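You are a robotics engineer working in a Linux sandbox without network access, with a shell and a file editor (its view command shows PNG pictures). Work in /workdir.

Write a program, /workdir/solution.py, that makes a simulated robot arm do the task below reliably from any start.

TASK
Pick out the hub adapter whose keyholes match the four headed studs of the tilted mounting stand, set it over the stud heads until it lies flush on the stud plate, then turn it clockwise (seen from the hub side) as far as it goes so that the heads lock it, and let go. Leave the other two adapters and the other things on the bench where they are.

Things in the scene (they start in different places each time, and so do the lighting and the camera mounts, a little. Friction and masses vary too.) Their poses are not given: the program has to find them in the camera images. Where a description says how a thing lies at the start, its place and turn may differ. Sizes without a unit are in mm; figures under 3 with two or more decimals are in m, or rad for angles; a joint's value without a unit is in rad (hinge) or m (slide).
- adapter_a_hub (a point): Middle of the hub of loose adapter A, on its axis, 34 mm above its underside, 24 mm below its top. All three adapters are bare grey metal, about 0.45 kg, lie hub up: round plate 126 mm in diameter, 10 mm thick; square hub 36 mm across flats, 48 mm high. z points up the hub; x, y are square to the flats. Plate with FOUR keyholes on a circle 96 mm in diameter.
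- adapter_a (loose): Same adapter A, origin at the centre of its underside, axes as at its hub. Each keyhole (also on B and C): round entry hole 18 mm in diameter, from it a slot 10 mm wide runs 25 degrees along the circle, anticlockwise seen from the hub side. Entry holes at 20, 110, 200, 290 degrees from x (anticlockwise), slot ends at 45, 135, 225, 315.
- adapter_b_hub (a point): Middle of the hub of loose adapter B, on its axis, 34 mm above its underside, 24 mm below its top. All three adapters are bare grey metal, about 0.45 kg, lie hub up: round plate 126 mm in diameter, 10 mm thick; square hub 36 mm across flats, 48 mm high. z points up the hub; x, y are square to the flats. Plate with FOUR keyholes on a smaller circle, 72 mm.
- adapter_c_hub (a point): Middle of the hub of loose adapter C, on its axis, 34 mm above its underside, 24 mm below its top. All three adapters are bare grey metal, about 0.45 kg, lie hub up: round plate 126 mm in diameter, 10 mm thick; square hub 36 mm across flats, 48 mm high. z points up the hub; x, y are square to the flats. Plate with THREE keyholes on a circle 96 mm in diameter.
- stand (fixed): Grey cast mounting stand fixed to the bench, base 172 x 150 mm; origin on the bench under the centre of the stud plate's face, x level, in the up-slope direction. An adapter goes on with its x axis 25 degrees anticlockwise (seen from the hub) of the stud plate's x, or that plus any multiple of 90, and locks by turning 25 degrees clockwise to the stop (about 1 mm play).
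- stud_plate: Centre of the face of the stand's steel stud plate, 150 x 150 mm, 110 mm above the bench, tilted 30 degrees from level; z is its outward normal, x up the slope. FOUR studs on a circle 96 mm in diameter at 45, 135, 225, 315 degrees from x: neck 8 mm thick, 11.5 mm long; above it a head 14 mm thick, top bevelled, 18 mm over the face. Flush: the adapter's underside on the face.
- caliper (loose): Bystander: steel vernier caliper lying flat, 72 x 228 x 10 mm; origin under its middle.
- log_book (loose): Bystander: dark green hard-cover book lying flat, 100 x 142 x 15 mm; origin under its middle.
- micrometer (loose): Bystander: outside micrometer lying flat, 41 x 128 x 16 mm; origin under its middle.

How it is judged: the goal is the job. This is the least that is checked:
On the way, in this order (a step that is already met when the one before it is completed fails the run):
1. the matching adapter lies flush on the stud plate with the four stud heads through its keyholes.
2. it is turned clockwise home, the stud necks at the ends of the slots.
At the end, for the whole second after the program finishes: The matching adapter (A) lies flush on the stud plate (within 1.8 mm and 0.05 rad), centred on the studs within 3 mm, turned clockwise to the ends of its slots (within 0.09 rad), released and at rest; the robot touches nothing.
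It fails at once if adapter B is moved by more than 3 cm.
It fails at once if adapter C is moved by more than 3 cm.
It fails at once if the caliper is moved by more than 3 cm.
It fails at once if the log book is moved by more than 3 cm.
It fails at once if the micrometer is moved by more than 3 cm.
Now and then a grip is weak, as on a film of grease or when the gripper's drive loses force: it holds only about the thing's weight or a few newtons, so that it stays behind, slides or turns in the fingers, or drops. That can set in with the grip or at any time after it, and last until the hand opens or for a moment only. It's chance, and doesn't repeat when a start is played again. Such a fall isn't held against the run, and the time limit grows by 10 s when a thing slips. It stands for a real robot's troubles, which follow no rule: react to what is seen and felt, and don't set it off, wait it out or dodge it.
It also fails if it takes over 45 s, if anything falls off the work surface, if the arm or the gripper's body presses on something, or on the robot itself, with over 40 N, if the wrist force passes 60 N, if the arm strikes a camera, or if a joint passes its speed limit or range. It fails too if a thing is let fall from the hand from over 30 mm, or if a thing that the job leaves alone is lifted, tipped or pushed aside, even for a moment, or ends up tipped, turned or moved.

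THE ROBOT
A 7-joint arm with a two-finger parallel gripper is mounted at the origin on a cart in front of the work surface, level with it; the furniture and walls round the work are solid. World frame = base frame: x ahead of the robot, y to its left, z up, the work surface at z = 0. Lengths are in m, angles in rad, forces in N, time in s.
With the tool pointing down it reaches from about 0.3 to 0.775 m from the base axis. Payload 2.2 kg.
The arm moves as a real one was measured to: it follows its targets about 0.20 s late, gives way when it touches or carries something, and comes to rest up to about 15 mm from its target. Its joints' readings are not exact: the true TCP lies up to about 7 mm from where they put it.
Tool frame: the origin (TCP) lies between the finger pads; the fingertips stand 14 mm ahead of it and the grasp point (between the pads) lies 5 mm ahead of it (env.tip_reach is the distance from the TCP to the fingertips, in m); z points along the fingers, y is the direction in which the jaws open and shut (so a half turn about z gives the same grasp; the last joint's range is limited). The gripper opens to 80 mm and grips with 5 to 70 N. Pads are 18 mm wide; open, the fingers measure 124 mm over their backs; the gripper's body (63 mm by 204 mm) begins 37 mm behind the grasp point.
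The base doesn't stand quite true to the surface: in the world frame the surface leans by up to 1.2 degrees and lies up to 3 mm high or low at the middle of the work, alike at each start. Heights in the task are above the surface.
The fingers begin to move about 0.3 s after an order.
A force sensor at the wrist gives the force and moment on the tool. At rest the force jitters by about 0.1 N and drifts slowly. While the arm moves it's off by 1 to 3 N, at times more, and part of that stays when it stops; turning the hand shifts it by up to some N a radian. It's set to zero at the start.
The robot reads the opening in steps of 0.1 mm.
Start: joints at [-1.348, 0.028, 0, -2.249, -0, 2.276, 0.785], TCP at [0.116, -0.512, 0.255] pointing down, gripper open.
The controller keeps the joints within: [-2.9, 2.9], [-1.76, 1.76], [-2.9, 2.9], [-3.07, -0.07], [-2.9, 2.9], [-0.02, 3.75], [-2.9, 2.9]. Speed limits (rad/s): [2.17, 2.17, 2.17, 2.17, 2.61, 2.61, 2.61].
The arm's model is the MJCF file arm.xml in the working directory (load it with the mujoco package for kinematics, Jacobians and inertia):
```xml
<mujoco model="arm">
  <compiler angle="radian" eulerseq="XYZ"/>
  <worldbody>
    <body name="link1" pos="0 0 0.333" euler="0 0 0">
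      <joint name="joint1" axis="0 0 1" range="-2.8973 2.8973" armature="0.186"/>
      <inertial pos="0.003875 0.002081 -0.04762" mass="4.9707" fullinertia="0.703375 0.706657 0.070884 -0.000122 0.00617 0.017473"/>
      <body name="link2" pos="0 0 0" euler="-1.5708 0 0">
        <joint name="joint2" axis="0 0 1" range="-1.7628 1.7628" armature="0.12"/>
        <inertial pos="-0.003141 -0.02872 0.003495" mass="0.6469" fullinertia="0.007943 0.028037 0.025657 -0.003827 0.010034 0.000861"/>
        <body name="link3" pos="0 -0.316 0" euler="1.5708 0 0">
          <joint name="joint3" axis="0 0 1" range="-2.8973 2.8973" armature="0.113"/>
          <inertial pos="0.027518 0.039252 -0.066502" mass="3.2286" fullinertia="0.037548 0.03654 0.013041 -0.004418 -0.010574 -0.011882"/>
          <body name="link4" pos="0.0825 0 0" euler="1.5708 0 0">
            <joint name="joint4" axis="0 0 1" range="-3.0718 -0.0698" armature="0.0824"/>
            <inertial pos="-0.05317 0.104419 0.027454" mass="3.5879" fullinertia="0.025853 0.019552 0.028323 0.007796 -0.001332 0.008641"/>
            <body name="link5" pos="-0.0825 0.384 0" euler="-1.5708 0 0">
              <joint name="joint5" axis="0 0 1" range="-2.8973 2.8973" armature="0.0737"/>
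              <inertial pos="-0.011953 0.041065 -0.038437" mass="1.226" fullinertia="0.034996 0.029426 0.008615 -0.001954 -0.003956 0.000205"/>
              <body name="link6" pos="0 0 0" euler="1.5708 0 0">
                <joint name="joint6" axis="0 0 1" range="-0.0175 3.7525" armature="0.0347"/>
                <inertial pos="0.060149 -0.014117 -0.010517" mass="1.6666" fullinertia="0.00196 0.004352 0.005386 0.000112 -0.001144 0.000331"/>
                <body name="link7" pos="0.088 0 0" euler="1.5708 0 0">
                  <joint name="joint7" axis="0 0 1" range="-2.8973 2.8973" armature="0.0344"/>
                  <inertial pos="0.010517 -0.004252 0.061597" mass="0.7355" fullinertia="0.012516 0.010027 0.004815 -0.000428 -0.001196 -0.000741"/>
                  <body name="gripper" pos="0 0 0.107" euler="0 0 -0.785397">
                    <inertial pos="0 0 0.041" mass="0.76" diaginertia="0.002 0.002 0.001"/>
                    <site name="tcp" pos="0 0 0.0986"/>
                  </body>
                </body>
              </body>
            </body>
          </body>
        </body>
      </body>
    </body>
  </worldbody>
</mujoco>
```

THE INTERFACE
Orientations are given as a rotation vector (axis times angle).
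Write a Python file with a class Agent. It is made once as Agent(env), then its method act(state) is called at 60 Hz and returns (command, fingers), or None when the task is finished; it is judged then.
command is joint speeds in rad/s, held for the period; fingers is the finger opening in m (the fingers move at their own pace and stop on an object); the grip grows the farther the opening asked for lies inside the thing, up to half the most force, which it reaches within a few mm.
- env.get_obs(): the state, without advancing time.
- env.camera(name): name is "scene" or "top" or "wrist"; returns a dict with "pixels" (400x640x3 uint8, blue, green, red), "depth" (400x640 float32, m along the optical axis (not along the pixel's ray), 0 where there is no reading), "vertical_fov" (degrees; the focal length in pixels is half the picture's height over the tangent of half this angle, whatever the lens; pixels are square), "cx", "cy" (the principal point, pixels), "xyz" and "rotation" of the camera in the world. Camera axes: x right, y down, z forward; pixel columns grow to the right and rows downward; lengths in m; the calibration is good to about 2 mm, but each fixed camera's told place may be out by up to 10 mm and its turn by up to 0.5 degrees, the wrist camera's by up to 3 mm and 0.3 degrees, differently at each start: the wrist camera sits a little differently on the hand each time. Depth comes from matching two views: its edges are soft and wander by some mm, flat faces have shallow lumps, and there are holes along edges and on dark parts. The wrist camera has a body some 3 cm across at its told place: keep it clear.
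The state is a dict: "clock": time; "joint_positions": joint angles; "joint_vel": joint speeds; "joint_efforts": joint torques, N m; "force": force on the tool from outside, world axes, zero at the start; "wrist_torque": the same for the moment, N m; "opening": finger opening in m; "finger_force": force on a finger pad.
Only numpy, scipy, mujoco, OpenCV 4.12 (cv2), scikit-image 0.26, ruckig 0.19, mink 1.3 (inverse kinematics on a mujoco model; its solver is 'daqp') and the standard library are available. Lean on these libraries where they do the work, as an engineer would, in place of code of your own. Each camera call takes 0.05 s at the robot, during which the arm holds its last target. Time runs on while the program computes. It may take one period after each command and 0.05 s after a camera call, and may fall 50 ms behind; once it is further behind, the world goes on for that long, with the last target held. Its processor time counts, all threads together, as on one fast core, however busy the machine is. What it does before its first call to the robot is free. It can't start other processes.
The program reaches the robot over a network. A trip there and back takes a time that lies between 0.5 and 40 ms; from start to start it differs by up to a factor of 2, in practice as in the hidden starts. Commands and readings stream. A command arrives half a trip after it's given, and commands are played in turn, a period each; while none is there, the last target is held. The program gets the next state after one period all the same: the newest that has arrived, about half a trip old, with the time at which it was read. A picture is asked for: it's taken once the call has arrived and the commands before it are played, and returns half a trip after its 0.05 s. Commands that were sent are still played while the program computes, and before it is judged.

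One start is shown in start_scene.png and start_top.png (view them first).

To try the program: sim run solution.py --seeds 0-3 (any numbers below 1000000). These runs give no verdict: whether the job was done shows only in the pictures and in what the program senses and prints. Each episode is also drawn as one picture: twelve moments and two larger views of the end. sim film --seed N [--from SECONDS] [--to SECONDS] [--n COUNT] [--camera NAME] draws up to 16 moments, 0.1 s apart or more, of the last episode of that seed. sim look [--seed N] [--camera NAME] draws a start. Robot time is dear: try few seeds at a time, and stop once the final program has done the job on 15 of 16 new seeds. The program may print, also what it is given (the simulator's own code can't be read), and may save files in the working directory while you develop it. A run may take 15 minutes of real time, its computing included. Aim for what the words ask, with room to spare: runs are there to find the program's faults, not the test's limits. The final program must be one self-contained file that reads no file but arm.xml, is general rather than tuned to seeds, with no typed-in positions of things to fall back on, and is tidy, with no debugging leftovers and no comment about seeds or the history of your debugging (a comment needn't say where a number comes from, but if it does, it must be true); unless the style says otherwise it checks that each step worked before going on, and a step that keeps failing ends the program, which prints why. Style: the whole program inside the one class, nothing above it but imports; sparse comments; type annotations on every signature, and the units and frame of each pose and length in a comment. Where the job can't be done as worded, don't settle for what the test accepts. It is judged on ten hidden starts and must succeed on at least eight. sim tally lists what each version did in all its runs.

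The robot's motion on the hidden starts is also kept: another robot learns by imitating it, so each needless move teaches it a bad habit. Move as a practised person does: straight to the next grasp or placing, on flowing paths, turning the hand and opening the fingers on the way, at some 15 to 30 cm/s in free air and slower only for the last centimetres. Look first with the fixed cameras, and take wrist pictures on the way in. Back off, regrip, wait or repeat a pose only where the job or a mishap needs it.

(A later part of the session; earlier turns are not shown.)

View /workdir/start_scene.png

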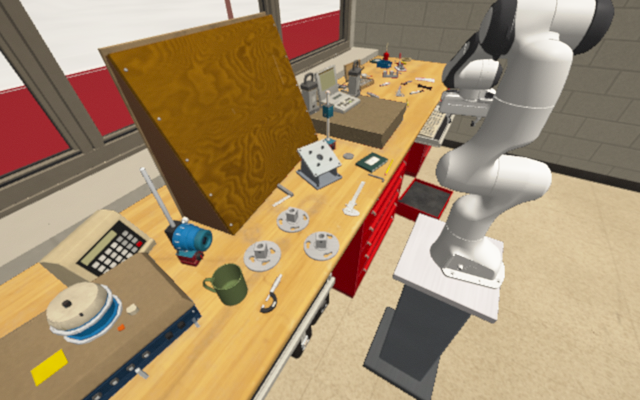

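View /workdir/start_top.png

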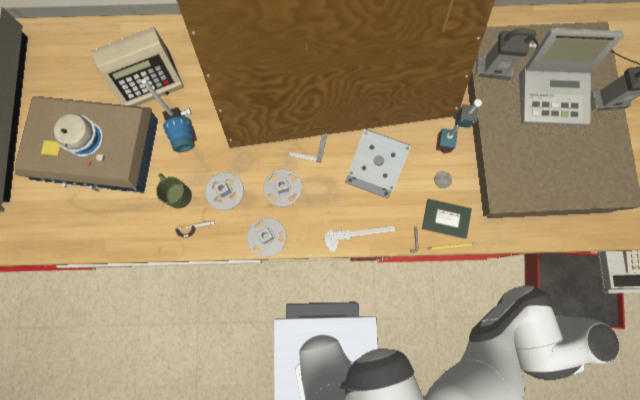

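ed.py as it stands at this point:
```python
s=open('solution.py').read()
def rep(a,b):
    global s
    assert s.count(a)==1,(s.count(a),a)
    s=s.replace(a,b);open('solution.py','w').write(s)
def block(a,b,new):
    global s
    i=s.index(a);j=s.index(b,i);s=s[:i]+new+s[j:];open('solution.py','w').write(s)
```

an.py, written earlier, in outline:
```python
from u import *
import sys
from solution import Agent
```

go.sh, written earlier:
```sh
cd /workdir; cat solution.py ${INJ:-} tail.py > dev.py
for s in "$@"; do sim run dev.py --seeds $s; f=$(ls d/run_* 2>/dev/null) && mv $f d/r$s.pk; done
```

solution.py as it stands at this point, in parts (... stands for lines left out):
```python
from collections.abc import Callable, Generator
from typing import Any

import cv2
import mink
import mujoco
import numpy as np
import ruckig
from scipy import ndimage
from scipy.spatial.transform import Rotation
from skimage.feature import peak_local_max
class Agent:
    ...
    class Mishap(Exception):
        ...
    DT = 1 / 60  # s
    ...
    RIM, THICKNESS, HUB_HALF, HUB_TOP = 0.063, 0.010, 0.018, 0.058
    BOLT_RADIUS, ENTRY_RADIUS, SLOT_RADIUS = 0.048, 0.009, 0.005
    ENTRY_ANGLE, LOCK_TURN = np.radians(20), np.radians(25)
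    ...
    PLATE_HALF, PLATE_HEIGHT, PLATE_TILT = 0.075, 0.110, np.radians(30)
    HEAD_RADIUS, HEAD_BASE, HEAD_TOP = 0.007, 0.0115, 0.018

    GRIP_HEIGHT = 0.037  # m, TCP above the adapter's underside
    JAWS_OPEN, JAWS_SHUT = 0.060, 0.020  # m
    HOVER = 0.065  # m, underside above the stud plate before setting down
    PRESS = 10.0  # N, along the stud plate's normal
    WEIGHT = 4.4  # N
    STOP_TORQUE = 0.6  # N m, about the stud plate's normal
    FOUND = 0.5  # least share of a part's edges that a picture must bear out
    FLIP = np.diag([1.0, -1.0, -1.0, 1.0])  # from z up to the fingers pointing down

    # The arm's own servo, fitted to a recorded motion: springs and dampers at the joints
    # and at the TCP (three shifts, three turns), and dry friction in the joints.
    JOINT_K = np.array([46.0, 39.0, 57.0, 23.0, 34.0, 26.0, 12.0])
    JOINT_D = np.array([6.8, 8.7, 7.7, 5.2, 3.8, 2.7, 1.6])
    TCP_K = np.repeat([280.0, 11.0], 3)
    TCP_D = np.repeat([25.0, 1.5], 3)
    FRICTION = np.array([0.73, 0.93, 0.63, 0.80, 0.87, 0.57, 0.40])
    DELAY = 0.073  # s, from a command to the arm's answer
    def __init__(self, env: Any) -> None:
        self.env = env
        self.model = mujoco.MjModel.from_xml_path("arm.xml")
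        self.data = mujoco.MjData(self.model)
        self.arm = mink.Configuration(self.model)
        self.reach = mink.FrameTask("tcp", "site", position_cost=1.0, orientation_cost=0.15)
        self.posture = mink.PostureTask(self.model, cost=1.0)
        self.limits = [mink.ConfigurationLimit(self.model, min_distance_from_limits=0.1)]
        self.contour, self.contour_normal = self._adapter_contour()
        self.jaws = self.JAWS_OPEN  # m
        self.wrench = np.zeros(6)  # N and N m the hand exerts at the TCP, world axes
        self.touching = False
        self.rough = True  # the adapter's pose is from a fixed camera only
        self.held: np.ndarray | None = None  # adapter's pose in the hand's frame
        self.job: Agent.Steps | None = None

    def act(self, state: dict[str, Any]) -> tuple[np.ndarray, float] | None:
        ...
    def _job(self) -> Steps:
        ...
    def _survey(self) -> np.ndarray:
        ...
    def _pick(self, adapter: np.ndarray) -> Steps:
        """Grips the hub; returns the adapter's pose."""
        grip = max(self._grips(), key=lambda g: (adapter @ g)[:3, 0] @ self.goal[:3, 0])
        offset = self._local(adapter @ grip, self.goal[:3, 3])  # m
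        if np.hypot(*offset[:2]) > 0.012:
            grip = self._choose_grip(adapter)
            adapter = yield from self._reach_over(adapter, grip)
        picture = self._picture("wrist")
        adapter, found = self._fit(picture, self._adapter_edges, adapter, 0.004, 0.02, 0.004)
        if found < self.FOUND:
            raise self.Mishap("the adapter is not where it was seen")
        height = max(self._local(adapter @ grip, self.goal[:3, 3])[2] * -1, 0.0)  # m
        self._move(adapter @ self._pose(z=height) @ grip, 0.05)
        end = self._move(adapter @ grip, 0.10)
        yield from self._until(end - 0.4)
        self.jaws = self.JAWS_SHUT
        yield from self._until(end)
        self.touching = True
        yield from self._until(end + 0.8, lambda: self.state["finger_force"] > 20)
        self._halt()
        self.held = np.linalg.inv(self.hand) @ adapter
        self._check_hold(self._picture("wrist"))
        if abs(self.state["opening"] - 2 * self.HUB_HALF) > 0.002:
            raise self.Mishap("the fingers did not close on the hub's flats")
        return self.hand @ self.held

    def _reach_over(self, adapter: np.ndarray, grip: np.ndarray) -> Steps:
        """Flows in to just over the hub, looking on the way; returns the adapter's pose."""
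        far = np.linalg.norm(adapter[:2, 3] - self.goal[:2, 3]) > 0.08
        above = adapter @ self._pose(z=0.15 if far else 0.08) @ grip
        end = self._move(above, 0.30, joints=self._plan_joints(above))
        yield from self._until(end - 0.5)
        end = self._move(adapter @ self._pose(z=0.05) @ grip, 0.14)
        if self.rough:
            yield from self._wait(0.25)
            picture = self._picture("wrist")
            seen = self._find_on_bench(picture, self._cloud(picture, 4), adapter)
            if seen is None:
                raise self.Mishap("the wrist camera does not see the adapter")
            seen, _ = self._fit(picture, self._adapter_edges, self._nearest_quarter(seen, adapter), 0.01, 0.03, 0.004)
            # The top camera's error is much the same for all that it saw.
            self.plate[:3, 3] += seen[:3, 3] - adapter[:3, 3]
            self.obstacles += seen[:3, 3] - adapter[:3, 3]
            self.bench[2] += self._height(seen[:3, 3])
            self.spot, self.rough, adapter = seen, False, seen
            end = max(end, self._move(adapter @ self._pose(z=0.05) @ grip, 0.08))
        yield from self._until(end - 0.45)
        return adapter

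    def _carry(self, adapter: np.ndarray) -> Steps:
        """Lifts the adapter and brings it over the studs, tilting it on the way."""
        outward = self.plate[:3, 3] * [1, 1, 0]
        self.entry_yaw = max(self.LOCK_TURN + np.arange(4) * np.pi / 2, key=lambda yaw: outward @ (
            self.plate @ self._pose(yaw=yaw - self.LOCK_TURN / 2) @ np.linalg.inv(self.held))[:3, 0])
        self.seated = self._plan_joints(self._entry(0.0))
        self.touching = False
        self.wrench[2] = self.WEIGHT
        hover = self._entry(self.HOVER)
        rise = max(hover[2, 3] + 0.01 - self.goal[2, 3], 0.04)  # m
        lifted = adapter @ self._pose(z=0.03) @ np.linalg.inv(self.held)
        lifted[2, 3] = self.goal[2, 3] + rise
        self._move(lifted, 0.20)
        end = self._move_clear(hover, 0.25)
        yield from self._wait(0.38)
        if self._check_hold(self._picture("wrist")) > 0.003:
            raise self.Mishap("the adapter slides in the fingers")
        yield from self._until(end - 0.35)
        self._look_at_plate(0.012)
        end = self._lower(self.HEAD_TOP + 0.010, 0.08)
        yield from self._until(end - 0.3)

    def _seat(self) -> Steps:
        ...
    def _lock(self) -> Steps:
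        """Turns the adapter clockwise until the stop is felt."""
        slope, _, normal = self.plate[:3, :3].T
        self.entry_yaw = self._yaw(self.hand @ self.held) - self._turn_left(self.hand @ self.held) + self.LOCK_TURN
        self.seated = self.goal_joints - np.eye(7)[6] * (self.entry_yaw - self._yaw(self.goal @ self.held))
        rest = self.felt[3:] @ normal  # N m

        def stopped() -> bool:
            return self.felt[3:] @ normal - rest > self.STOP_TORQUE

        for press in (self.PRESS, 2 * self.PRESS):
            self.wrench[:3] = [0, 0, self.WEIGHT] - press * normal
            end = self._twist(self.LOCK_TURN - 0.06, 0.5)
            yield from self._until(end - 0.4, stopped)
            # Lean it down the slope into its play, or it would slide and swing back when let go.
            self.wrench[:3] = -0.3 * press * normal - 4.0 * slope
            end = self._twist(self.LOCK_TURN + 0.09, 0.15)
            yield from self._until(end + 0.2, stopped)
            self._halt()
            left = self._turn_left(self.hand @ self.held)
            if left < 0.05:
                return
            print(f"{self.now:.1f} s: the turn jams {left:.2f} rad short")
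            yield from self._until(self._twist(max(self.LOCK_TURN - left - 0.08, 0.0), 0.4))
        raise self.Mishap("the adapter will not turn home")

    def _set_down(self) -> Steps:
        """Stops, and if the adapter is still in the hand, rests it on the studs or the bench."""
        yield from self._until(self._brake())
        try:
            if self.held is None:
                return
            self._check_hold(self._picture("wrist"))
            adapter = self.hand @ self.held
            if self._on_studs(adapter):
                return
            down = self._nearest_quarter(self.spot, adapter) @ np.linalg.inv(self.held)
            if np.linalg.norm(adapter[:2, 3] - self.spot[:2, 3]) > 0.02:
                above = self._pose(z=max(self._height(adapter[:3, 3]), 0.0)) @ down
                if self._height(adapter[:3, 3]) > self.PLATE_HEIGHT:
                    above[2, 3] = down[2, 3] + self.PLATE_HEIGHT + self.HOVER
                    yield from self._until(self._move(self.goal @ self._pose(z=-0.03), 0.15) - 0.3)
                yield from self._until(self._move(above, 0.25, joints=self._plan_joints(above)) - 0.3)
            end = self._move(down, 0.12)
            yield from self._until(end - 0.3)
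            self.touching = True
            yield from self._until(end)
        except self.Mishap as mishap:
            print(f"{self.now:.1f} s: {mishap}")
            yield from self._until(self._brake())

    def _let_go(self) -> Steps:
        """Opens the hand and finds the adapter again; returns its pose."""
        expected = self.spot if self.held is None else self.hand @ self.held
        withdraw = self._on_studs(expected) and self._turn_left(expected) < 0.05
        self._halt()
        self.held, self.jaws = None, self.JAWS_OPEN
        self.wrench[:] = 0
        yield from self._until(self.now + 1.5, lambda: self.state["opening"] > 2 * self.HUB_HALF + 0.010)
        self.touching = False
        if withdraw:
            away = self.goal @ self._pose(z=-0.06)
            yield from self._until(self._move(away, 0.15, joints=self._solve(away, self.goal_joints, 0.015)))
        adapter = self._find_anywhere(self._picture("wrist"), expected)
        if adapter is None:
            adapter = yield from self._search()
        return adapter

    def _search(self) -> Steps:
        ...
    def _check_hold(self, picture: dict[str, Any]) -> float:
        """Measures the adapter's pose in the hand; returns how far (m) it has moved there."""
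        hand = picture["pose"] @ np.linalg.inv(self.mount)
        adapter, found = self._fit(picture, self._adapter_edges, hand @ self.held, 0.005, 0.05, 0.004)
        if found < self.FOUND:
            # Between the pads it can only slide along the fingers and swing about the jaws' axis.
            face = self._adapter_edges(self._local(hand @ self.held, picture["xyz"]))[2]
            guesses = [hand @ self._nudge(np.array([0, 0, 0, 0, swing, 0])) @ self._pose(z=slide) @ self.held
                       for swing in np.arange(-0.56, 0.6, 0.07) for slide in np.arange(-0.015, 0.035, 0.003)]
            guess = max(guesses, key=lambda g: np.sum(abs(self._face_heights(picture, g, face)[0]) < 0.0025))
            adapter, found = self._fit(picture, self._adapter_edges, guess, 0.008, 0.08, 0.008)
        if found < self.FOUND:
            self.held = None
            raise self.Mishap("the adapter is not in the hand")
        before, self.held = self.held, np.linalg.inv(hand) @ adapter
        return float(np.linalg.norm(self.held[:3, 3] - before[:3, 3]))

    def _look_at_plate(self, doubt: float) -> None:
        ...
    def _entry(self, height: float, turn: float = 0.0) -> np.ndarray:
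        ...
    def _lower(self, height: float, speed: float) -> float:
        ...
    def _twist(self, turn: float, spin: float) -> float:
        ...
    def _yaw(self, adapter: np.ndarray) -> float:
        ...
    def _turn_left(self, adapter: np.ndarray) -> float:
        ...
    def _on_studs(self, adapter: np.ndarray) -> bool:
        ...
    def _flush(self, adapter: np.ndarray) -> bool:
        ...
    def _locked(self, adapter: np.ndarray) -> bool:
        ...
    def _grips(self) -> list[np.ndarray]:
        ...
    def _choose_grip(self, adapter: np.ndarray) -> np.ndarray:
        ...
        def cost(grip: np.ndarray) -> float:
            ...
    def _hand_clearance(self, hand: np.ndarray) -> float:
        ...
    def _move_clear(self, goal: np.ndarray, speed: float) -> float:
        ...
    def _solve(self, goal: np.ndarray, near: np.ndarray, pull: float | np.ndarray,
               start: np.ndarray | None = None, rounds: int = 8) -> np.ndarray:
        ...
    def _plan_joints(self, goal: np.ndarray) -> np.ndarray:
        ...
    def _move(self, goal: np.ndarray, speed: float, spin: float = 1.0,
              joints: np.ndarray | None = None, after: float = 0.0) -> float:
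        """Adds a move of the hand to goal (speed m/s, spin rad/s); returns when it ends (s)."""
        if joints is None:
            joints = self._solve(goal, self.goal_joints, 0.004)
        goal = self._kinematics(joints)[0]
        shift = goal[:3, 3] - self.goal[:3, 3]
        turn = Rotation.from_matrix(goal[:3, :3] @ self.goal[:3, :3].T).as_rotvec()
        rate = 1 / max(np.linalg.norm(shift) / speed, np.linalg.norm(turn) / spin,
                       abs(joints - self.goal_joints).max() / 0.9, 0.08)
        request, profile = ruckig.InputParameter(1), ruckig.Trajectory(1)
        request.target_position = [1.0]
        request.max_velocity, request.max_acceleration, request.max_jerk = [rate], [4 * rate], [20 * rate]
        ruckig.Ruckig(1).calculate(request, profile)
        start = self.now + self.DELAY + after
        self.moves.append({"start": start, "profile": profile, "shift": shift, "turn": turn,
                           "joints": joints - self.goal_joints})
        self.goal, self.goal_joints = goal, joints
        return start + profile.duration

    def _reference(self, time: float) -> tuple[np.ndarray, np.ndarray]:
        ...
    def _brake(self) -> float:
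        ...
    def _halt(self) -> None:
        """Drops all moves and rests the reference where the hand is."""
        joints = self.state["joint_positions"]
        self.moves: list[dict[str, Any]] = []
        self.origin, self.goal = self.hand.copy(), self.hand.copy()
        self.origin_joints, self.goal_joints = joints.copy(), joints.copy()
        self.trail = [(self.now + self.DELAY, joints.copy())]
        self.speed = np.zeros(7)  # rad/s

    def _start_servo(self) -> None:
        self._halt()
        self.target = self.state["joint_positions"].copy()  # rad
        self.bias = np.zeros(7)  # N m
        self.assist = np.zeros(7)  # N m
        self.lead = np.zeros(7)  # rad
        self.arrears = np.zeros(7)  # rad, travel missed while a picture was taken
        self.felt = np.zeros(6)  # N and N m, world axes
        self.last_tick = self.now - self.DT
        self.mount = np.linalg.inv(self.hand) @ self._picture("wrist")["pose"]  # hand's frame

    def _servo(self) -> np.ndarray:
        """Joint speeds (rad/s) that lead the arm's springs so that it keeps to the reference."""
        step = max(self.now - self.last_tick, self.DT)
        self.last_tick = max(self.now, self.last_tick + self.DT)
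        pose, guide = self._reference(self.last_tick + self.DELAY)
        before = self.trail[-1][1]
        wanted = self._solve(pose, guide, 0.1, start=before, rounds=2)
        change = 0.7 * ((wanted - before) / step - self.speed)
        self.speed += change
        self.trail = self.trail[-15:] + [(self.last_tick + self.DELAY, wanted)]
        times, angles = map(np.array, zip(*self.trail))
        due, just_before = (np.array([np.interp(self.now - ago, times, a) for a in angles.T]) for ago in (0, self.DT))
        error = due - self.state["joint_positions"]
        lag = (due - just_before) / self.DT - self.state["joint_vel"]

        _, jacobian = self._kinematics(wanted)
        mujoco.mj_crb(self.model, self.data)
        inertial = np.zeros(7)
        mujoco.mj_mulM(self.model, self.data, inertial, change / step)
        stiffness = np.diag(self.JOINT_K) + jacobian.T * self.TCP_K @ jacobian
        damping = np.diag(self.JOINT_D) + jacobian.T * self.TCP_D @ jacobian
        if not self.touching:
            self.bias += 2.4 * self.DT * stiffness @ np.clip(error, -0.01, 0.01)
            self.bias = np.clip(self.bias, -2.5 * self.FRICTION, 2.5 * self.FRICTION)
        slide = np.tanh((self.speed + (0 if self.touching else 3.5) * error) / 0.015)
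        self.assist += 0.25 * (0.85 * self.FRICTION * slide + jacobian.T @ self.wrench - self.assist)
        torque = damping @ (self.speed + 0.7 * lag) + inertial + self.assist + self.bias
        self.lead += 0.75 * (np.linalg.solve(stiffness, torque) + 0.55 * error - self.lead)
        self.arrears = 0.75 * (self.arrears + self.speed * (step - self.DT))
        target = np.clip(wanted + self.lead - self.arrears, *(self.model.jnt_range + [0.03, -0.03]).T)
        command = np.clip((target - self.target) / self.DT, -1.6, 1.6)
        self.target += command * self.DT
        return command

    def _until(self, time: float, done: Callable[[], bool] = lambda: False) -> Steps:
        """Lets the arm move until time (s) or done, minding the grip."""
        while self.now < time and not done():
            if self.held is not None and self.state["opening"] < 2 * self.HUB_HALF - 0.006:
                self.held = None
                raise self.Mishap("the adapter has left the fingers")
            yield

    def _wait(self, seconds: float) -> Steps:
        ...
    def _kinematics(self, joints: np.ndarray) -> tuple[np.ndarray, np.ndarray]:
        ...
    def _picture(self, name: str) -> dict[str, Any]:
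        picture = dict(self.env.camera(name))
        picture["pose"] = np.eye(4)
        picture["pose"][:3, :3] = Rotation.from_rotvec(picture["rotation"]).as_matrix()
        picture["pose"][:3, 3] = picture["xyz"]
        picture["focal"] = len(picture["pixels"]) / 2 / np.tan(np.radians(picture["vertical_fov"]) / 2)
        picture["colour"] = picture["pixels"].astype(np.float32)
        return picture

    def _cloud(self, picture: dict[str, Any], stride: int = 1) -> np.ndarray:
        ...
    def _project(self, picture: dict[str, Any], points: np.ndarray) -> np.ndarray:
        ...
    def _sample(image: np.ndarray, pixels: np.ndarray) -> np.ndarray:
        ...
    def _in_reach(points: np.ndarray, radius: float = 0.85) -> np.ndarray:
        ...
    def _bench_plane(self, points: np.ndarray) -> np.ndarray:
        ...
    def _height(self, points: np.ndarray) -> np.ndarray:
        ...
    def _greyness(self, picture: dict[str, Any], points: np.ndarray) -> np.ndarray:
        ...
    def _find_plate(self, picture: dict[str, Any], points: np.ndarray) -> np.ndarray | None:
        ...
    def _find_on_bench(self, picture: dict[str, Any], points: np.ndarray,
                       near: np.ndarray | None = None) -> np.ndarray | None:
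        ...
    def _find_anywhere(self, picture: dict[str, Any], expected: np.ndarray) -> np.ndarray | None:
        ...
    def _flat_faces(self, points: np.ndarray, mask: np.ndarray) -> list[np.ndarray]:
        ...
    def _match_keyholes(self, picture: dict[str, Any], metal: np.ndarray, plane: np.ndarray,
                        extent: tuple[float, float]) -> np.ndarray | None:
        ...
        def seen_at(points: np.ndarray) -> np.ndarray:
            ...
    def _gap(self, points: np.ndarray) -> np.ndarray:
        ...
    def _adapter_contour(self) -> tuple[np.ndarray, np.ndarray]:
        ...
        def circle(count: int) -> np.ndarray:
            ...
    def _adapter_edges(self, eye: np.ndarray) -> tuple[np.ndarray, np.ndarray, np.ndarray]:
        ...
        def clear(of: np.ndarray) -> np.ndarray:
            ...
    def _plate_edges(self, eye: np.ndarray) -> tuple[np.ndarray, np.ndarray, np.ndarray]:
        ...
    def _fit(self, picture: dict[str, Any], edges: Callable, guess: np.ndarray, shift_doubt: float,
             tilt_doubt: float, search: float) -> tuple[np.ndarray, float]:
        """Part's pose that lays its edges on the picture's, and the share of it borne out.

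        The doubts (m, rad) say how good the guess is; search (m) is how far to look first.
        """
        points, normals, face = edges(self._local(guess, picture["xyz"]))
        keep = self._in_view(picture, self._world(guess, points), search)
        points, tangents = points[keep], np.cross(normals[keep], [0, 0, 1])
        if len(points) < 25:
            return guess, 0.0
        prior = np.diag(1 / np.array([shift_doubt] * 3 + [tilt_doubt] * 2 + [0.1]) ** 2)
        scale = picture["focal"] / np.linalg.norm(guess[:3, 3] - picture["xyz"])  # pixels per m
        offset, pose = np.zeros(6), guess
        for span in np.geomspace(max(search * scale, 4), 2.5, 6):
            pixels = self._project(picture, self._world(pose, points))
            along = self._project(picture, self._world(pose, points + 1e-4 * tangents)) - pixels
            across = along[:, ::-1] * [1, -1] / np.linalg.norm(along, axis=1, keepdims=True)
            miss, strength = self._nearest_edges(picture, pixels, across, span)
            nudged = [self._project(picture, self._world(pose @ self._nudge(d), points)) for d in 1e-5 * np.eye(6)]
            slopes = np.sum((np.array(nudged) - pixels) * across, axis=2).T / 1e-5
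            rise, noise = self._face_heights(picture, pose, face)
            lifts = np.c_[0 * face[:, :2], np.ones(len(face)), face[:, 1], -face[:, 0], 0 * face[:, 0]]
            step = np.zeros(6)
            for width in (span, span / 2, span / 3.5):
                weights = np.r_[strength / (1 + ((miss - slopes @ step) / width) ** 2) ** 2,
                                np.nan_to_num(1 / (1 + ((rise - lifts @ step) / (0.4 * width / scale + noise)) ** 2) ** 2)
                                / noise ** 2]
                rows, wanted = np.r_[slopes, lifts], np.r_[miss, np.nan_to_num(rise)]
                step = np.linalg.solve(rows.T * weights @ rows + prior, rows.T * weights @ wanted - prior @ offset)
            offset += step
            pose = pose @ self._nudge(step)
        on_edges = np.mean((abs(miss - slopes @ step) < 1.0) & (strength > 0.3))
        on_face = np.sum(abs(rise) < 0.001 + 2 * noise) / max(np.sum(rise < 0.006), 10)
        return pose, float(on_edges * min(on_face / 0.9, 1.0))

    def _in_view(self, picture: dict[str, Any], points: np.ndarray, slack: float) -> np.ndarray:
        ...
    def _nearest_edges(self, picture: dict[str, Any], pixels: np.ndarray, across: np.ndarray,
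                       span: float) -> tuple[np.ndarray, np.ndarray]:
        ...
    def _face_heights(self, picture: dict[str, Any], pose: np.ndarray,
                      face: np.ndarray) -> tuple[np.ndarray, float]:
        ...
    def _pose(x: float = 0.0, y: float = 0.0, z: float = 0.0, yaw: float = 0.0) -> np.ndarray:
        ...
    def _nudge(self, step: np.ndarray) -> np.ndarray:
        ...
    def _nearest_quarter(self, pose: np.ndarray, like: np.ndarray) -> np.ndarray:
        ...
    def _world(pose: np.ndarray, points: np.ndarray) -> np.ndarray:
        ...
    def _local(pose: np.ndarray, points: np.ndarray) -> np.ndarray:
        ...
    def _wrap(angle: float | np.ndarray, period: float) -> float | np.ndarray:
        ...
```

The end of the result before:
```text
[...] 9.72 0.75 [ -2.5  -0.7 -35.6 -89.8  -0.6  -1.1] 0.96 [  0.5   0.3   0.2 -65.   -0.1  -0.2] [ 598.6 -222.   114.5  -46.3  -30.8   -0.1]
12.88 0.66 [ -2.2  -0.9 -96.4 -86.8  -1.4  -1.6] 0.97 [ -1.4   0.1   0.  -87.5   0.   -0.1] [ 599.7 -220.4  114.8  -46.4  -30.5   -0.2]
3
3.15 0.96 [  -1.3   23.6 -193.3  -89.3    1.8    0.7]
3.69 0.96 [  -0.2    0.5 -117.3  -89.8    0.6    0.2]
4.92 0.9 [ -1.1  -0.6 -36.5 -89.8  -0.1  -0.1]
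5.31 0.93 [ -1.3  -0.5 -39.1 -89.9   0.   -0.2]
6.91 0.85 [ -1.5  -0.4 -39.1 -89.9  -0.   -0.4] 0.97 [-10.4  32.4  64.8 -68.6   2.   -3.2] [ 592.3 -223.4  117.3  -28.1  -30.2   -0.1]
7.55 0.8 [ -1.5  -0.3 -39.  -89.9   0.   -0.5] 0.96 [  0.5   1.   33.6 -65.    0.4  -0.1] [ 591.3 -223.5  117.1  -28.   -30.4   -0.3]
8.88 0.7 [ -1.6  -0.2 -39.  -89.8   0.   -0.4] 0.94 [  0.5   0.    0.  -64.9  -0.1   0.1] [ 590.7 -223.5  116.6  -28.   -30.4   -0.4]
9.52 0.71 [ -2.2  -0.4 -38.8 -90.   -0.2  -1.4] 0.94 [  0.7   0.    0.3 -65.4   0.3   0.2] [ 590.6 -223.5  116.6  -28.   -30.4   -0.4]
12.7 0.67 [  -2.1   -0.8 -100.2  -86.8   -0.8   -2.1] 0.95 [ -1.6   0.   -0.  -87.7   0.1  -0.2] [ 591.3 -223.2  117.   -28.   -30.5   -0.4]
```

```bash
cd /workdir; python - <<'E'
from ed import *
rep("FOUND = 0.5 ","FOUND = 0.45 ")
rep("slopes @ step) < 1.0)","slopes @ step) < 1.25)")
rep('''            self.held = None
            raise self.Mishap("the adapter is not in the hand")''','''            raise self.Mishap("the adapter is not seen in the hand")''')
rep("> 0.003:\n            raise self.Mishap(\"the adapter slides","> 0.002:\n            raise self.Mishap(\"the adapter slides")
rep("self._move(lifted, 0.20)","self._move(lifted, 0.18)")
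rep('''        yield from self._until(end - 0.35)
        self._look_at_plate(0.012)
        end = self._lower(self.HEAD_TOP + 0.010, 0.08)
        yield from self._until(end - 0.3)''','''        yield from self._until(end - 0.5)
        self._look_at_plate(0.012)
        end = self._lower(self.HEAD_TOP + 0.010, 0.07)
        yield from self._until(end - 0.45)''')
rep('''        yield from self._until(end - 0.5)
        end = self._move(adapter @ self._pose(z=0.05) @ grip, 0.14)
        if self.rough:
            yield from self._wait(0.25)''','''        yield from self._until(end - 0.6)
        end = self._move(adapter @ self._pose(z=0.05) @ grip, 0.14)
        if self.rough:
            yield from self._wait(0.3)''')
rep('''@ grip, 0.08))
        yield from self._until(end - 0.45)''','''@ grip, 0.10))
        yield from self._until(end - 0.55)''')
rep("        slope, _, normal = self.plate[:3, :3].T\n","        normal = self.plate[:3, 2]\n")
block("            # Lean it down","            end = self._twist(self.LOCK_TURN + 0.09","")
rep("self._twist(self.LOCK_TURN - 0.06, 0.5)","self._twist(self.LOCK_TURN - 0.05, 0.5)")
block("        self.arrears = 0.75","    def _until","""        target = np.clip(wanted + self.lead, *(self.model.jnt_range + [0.03, -0.03]).T)
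        if step > 2 * self.DT or len(self.trail) == 2:  # after a picture or a halt, catch up gently
            self.arrears = target - self.target - self.command * self.DT
        self.arrears *= 0.8
        self.command = np.clip((target - self.arrears - self.target) / self.DT, -1.6, 1.6)
        self.target += self.command * self.DT
        return self.command

""")
rep("self.arrears = np.zeros(7)  # rad, travel missed while a picture was taken","self.arrears = np.zeros(7)  # rad\n        self.command = np.zeros(7)  # rad/s")
block("    def _set_down","    def _let_go",'''    def _set_down(self) -> Steps:
        """Stops, and if the adapter is still in the hand, rests it on the studs or the bench."""
        try:
            yield from self._until(self._brake())
            if self.held is None:
                return
            with suppress(self.Mishap):
                self._check_hold(self._picture("wrist"))
            adapter = self.hand @ self.held
            if self._on_studs(adapter):
                return
            down = self._nearest_quarter(self.spot, adapter) @ np.linalg.inv(self.held)
            if np.linalg.norm(adapter[:2, 3] - self.spot[:2, 3]) > 0.03:
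                self.touching = False
                self.wrench[:3] = [0, 0, self.WEIGHT]
                if self._height(adapter[:3, 3]) > self.PLATE_HEIGHT:
                    yield from self._until(self._move(self.goal @ self._pose(z=-0.03), 0.15) - 0.3)
                above = down.copy()
                above[2, 3] = max(self.goal[2, 3], down[2, 3])
                yield from self._until(self._move(above, 0.25, joints=self._plan_joints(above)) - 0.3)
            end = self._move(down, 0.12)
            yield from self._until(end - 0.3)
            self.touching = True
            yield from self._until(end)
        except self.Mishap as mishap:
            print(f"{self.now:.1f} s: {mishap}")
            yield from self._until(self._brake())

''')
rep("from typing import Any","from contextlib import suppress\nfrom typing import Any")
rep("height = max(self._local(adapter @ grip, self.goal[:3, 3])[2] * -1, 0.0)","height = max(-self._local(adapter @ grip, self.goal[:3, 3])[2], 0.0)")
E
cat > sm.py <<'E'
from an import *
for n in sys.argv[1:]:
    d=ld('r'+n);F=d['F'];L=d['L'];tl=F[-1]['t'];last=[f for f in F if f['t']==tl];ad=max((f for f in last if f['e'][1]=='a'),key=lambda f:f['sc']);r=six(inv(ad['plate'])@ad['T']);r[3]=(r[3]+45)%90-45
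    rel=np.array([six(inv(l['plate'])@l['hand']@l['held']) for l in L if l['held'] is not None]);rel[:,3]=(rel[:,3]+30)%90-30
    k=(abs(rel[:,2]-12)<7)&(np.hypot(rel[:,0],rel[:,1])<20)
    mins={e:round(min(max(g['sc'] for g in F if g['t']==f['t'] and g['e']==f['e']) for f in F if f['e'][1]==e),2) for e in 'ap'}
    print(n,'final',r.round(1),'minscore',mins,'entry off',np.hypot(rel[k,0],rel[k,1]).max().round(1) if k.any() else None,'min yaw',rel[-30:,3].min(),'plate',six(L[-1]['plate'])[[0,1,3]].round(),'q',L[-1]['st']['joint_positions'].round(1))
E
bash go.sh 4 5 6 7 | grep -v -e drawn -e '1 run' -e printed; python sm.py 4 5 6 7; python an.py 5 >/dev/null
```

View /workdir/m.png

```text
seed 4: ran (12.72 s, 0.06 s of it while the program computed)
  peaks (forces smoothed over 0.04 s; joint_speed as a share of its limit): {'wrist_N': 14.93, 'joint_speed': 0.45}
    11.3 s: the adapter is seen flush and turned home
    0.0: 0.12:_pick/_reach_over 3.34:_pick 4.58:_carry 6.82:_seat 8.15:_lock 9.91:_let_go 11.31:
seed 5: ran (13.75 s, 0.09 s of it while the program computed)
  peaks (forces smoothed over 0.04 s; joint_speed as a share of its limit): {'wrist_N': 15.68, 'joint_speed': 0.34}
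    12.3 s: the adapter is seen flush and turned home
    0.0: 0.12:_pick/_reach_over 3.77:_pick 5.01:_carry 7.83:_seat 9.17:_lock 10.91:_let_go 12.31:
seed 6: ran (14.07 s, 0.28 s of it while the program computed)
  peaks (forces smoothed over 0.04 s; joint_speed as a share of its limit): {'wrist_N': 15.19, 'joint_speed': 0.4}
    12.5 s: the adapter is seen flush and turned home
    0.0: 0.23:_pick/_reach_over 3.8:_pick 5.03:_carry 8.1:_seat 9.43:_lock 11.16:_let_go 12.54:
seed 7: ran (13.92 s, 0.2 s of it while the program computed)
  peaks (forces smoothed over 0.04 s; joint_speed as a share of its limit): {'wrist_N': 13.23, 'joint_speed': 0.36}
    12.4 s: the adapter is seen flush and turned home
    0.0: 0.2:_pick/_reach_over 4.08:_pick 5.32:_carry 7.97:_seat 9.31:_lock 11.06:_let_go 12.44:
4 final [-1.8 -0.  -0.   2.6  0.   0.1] minscore {'a': 0.69, 'p': 0.96} entry off 1.0 min yaw -1.0 plate [566. -76. -46.] q [ 1.2  0.3 -1.3 -2.5 -0.4  2.9  2. ]
5 final [-1.8  0.1 -0.2  2.2  0.1  0.2] minscore {'a': 0.72, 'p': 0.95} entry off 1.5 min yaw -1.0600000000000023 plate [ 625. -227.  -39.] q [ 0.2  0.3 -0.5 -2.3 -0.4  3.   1.6]
6 final [-1.9  0.3 -0.1  2.  -0.  -0.3] minscore {'a': 0.69, 'p': 0.87} entry off 0.6 min yaw -0.8299999999999983 plate [ 566. -230.  -36.] q [ 0.2  0.2 -0.6 -2.5 -0.4  3.1  1.5]
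7 final [-2.   0.2 -0.   1.9 -0.1 -0. ] minscore {'a': 0.69, 'p': 0.9} entry off 0.8 min yaw -0.9300000000000068 plate [ 597. -147.  -41.] q [ 0.9  0.3 -1.1 -2.4 -0.1  3.   1.5]
```

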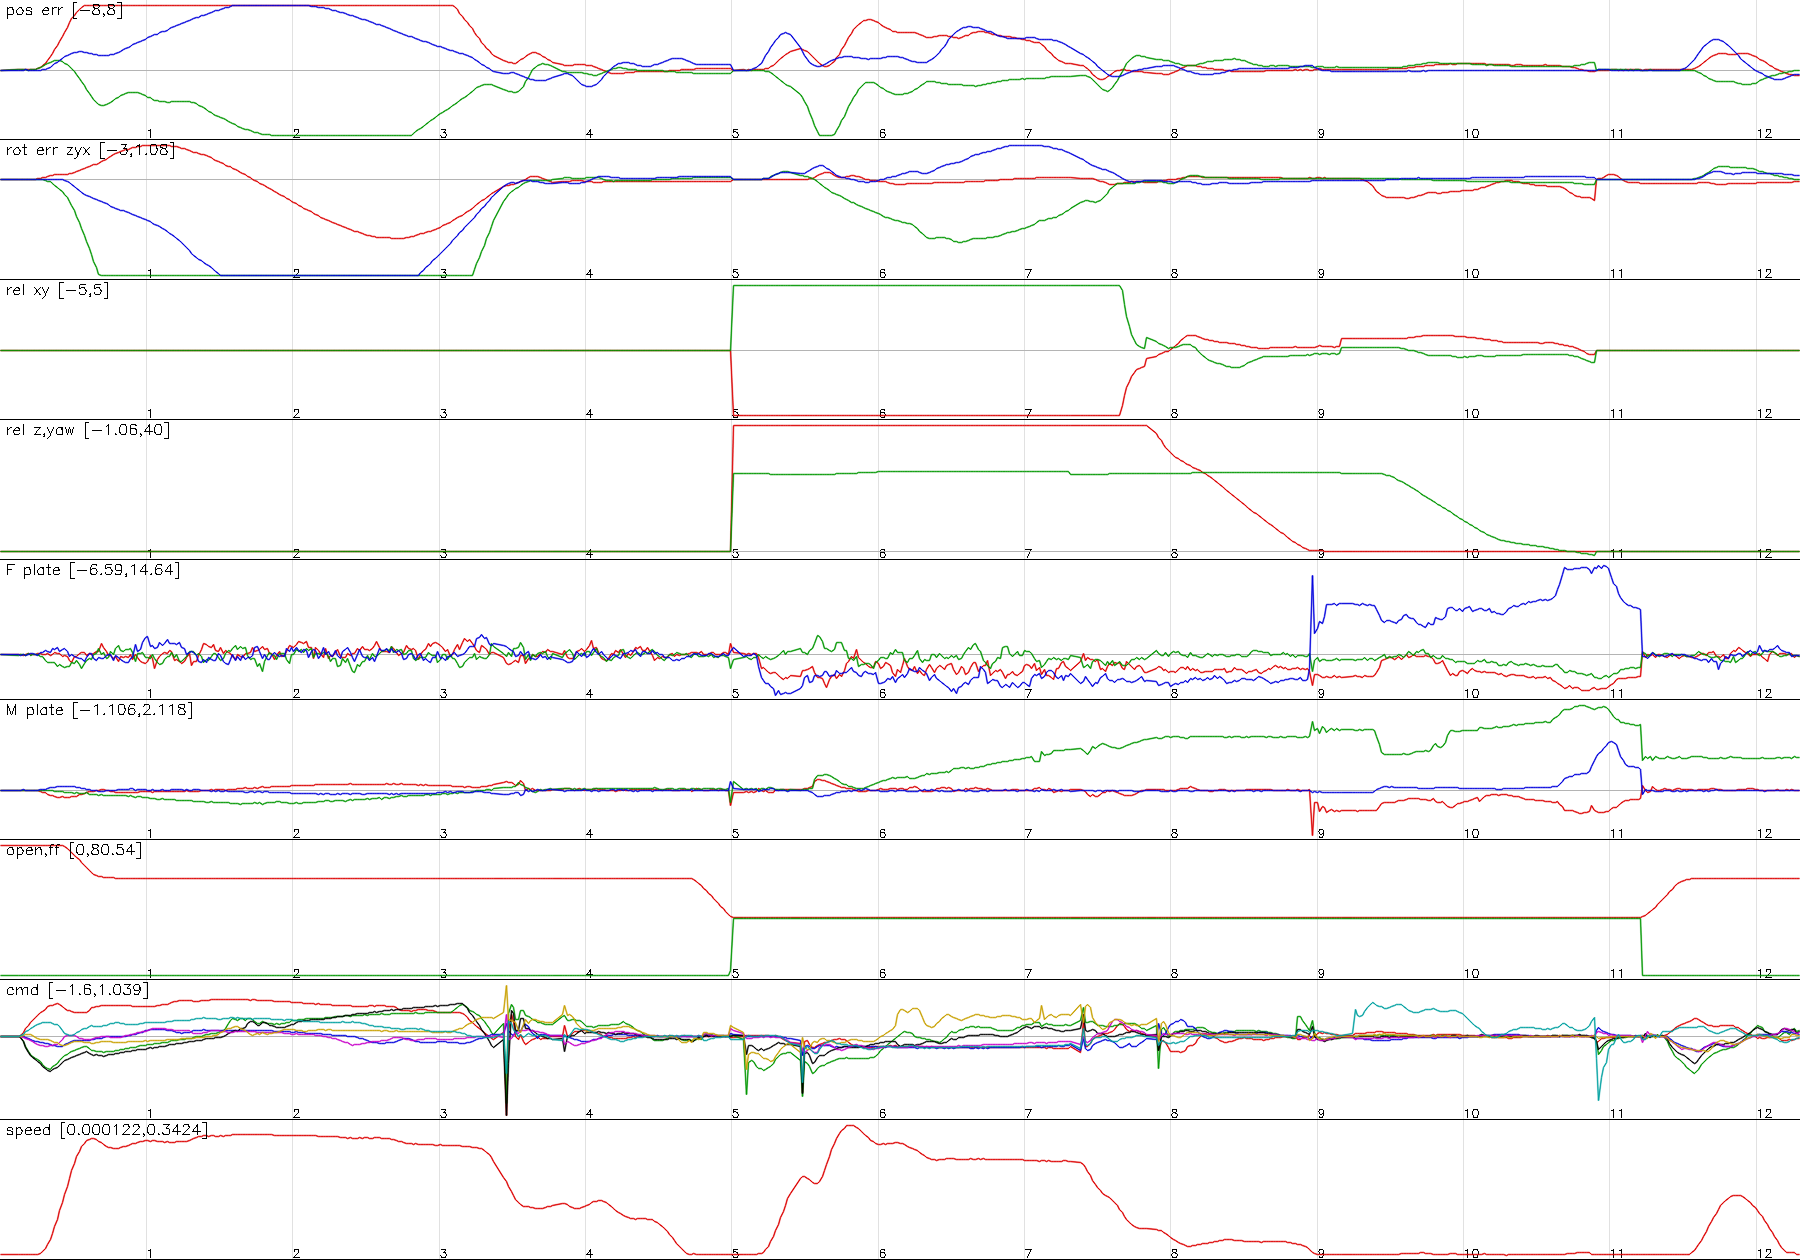

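```bash
cd /workdir; python - <<'E'
from ed import *
rep("        start = self.now + self.DELAY + after","        start = max(self.now, self.resume) + self.DELAY + after")
rep("        picture = dict(self.env.camera(name))\n","        picture = dict(self.env.camera(name))\n        self.resume = self.now + 0.05\n")
rep("        self.rough = True ","        self.resume = 0.0  # s, when the arm takes commands again after a picture\n        self.rough = True ")
rep("inertial, change / step)","inertial, 2 * change / (times[-1] - times[max(-3, -len(times))]))")
E
cat > mkinj.py <<'E'
import sys
ph,dt,gap,dur=sys.argv[1:5]
open('inj.py','w').write(f'''

_A0=Agent
class Agent(_A0):
    ti=None;over=False
    def {ph}(s,*a):
        if s.ti is None: s.ti=s.now+{dt}
        return (yield from _A0.{ph}(s,*a))
    def act(s,st):
        r=super().act(st)
        if r is None or s.ti is None or s.over or s.now<s.ti: return r
        if r[1]>.05 or s.now>s.ti+{dur}: s.over=True;return r
        return r[0],{gap}
''')
E
t(){ python mkinj.py $2 $3 $4 $5; INJ=inj.py bash go.sh $1 | grep -v -e '1 run' -e printed; python sm.py $1; }
t 8 _carry -0.1 0.038 0.6; t 9 _carry 1.2 0.04 0.25; t 10 _seat -0.1 0.04 0.25; t 11 _lock 0 0.046 9
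```

```text
seed 8: stopped at 0.16 s: the program stopped with an error, or used up its computing time (0.16 s, 0.05 s of it while the program computed)
  peaks (forces smoothed over 0.04 s; joint_speed as a share of its limit): {'wrist_N': 0.04, 'joint_speed': 0.0}
    /workdir/dev.py:541: RuntimeWarning: invalid value encountered in divide
      mujoco.mj_mulM(self.model, self.data, inertial, 2 * change / (times[-1] - times[max(-3, -len(times))]))
    Traceback (most recent call last):
    ValueError: expected 7 finite numbers
seed 9: stopped at 0.18 s: the program stopped with an error, or used up its computing time (0.18 s, 0.07 s of it while the program computed)
  peaks (forces smoothed over 0.04 s; joint_speed as a share of its limit): {'wrist_N': 0.04, 'joint_speed': 0.0}
    /workdir/dev.py:541: RuntimeWarning: invalid value encountered in divide
      mujoco.mj_mulM(self.model, self.data, inertial, 2 * change / (times[-1] - times[max(-3, -len(times))]))
    Traceback (most recent call last):
    ValueError: expected 7 finite numbers
seed 10: stopped at 0.23 s: the program stopped with an error, or used up its computing time (0.23 s, 0.12 s of it while the program computed)
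  peaks (forces smoothed over 0.04 s; joint_speed as a share of its limit): {'wrist_N': 0.04, 'joint_speed': 0.0}
    /workdir/dev.py:541: RuntimeWarning: invalid value encountered in divide
      mujoco.mj_mulM(self.model, self.data, inertial, 2 * change / (times[-1] - times[max(-3, -len(times))]))
    Traceback (most recent call last):
    ValueError: expected 7 finite numbers
seed 11: stopped at 0.19 s: the program stopped with an error, or used up its computing time (0.19 s, 0.08 s of it while the program computed)
  peaks (forces smoothed over 0.04 s; joint_speed as a share of its limit): {'wrist_N': 0.04, 'joint_speed': 0.0}
    /workdir/dev.py:541: RuntimeWarning: invalid value encountered in divide
      mujoco.mj_mulM(self.model, self.data, inertial, 2 * change / (times[-1] - times[max(-3, -len(times))]))
    Traceback (most recent call last):
    ValueError: expected 7 finite numbers
Traceback (most recent call last):
  File "/workdir/sm.py", line 3, in <module>
    d=ld('r'+n);F=d['F'];L=d['L'];tl=F[-1]['t'];last=[f for f in F if f['t']==tl];ad=max((f for f in last if f['e'][1]=='a'),key=lambda f:f['sc']);r=six(inv(ad['plate'])@ad['T']);r[3]=(r[3]+45)%90-45
  File "/workdir/u.py", line 8, in ld
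    def ld(n): return pickle.load(open(f'/workdir/d/{n}.pk','rb'))
                                  ~~~~^^^^^^^^^^^^^^^^^^^^^^^^^^^
FileNotFoundError: [Errno 2] No such file or directory: '/workdir/d/r8.pk'
Traceback (most recent call last):
  File "/workdir/sm.py", line 3, in <module>
    d=ld('r'+n);F=d['F'];L=d['L'];tl=F[-1]['t'];last=[f for f in F if f['t']==tl];ad=max((f for f in last if f['e'][1]=='a'),key=lambda f:f['sc']);r=six(inv(ad['plate'])@ad['T']);r[3]=(r[3]+45)%90-45
  File "/workdir/u.py", line 8, in ld
    def ld(n): return pickle.load(open(f'/workdir/d/{n}.pk','rb'))
                                  ~~~~^^^^^^^^^^^^^^^^^^^^^^^^^^^
FileNotFoundError: [Errno 2] No such file or directory: '/workdir/d/r9.pk'
Traceback (most recent call last):
  File "/workdir/sm.py", line 3, in <module>
    d=ld('r'+n);F=d['F'];L=d['L'];tl=F[-1]['t'];last=[f for f in F if f['t']==tl];ad=max((f for f in last if f['e'][1]=='a'),key=lambda f:f['sc']);r=six(inv(ad['plate'])@ad['T']);r[3]=(r[3]+45)%90-45
  File "/workdir/u.py", line 8, in ld
    def ld(n): return pickle.load(open(f'/workdir/d/{n}.pk','rb'))
                                  ~~~~^^^^^^^^^^^^^^^^^^^^^^^^^^^
FileNotFoundError: [Errno 2] No such file or directory: '/workdir/d/r10.pk'
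Traceback (most recent call last):
  File "/workdir/sm.py", line 3, in <module>
    d=ld('r'+n);F=d['F'];L=d['L'];tl=F[-1]['t'];last=[f for f in F if f['t']==tl];ad=max((f for f in last if f['e'][1]=='a'),key=lambda f:f['sc']);r=six(inv(ad['plate'])@ad['T']);r[3]=(r[3]+45)%90-45
  File "/workdir/u.py", line 8, in ld
    def ld(n): return pickle.load(open(f'/workdir/d/{n}.pk','rb'))
                                  ~~~~^^^^^^^^^^^^^^^^^^^^^^^^^^^
FileNotFoundError: [Errno 2] No such file or directory: '/workdir/d/r11.pk'
```

```bash
cd /workdir; python - <<'E'
from ed import *
rep("2 * change / (times[-1] - times[max(-3, -len(times))]))","2 * change / (times[-1] - times[-3]))")
rep("self.trail = [(self.now + self.DELAY, joints.copy())]","self.trail = [(self.now + self.DELAY - ticks * self.DT, joints.copy()) for ticks in (2, 1)]")
rep("len(self.trail) == 2","len(self.trail) == 3")
E
cat > ft.sh <<'E'
python mkinj.py $2 $3 $4 $5; INJ=inj.py bash go.sh $1 | grep -v -e '1 run' -e printed; python sm.py $1 2>&1 | tail -1
E
bash ft.sh 8 _carry -0.1 0.038 0.6 | tee o.txt; grep -q 'error' o.txt || { bash ft.sh 9 _carry 1.2 0.04 0.25; bash ft.sh 10 _seat -0.1 0.04 0.25; bash ft.sh 11 _lock 0 0.046 9; }
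```

```text
seed 8: ran (16.82 s, 0.14 s of it while the program computed)
  peaks (forces smoothed over 0.04 s; joint_speed as a share of its limit): {'wrist_N': 13.74, 'joint_speed': 0.37}
    5.3 s: the adapter slides in the fingers
    5.8 s: the adapter has left the fingers
    15.3 s: the adapter is seen flush and turned home
    0.0: 0.12:_pick/_reach_over 3.61:_pick 4.89:_carry/_carry 5.28:_set_down 6.13:_let_go 6.75:_pick 7.91:_carry/_carry 10.73:_seat 12.12:_lock 13.93:_let_go 15.32:
seed 8 drawn, picture: /workdir/pics/film_20_8.png
8 final [-1.7 -0.  -0.1  2.4 -0.2  0.1] minscore {'a': 0.03, 'p': 0.0} entry off 1.1 min yaw -1.0100000000000016 plate [ 594. -181.  -20.] q [-0.   0.2 -0.3 -2.5 -0.   3.2  0.9]
seed 9: ran (10.86 s, 0.05 s of it while the program computed)
  peaks (forces smoothed over 0.04 s; joint_speed as a share of its limit): {'wrist_N': 6.96, 'joint_speed': 0.38}
    6.3 s: the adapter has left the fingers
    Giving up: the adapter is not seen lying hub up anywhere
    0.0: 0.12:_pick/_reach_over 3.11:_pick 4.39:_carry/_carry 6.35:_set_down 6.65:_let_go 7.27:_let_go/_search 9.4:
seed 9 drawn, picture: /workdir/pics/film_21_9.png
9 final [-222.8  246.    -9.2   -0.     0.   -29.9] minscore {'a': 0.0, 'p': 0.9} entry off None min yaw 18.22 plate [ 617. -243.  -21.] q [-0.4  0.2 -0.  -1.9  0.   2.1  0.8]
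seed 10: ran (16.67 s, 0.28 s of it while the program computed)
  peaks (forces smoothed over 0.04 s; joint_speed as a share of its limit): {'wrist_N': 41.89, 'joint_speed': 0.39}
    9.3 s: the adapter has slipped too far in the fingers
    15.2 s: the adapter is seen flush and turned home
    0.0: 0.12:_pick/_reach_over 3.71:_pick 5.0:_carry 7.89:_seat/_seat 9.28:_set_down 9.57:_let_go 10.08:_pick/_reach_over 10.7:_pick 11.97:_lock 13.76:_let_go 15.16:
seed 10 drawn, picture: /workdir/pics/film_22_10.png
10 final [-1.9 -0.  -0.1  2.2 -0.1  0.1] minscore {'a': 0.7, 'p': 0.97} entry off None min yaw -1.0699999999999932 plate [ 603. -182.  -44.] q [-0.1  0.2 -0.2 -2.3 -0.9  2.9  2.2]
seed 11: ran (22.89 s, 0.28 s of it while the program computed)
  peaks (forces smoothed over 0.04 s; joint_speed as a share of its limit): {'wrist_N': 13.28, 'joint_speed': 0.4}
    16.5 s: the adapter is not where it was seen
    21.4 s: the adapter is seen flush and turned home
    0.0: 0.12:_pick/_reach_over 3.64:_pick 4.93:_carry 7.51:_seat 8.89:_lock/_lock 11.52:_let_go 12.78:_let_go/_search 15.27:_pick/_reach_over 16.51:_set_down 16.8:_pick 18.22:_lock/_lock 20.01:_let_go 21.41:
seed 11 drawn, picture: /workdir/pics/film_23_11.png
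11 final [-1.5  0.  -0.1  2.5 -0.1 -0.1] minscore {'a': 0.13, 'p': 0.55} entry off 2.4 min yaw -0.8499999999999943 plate [ 595. -211.  -49.] q [-0.1  0.2 -0.2 -2.3 -0.9  2.9  2.2]
```

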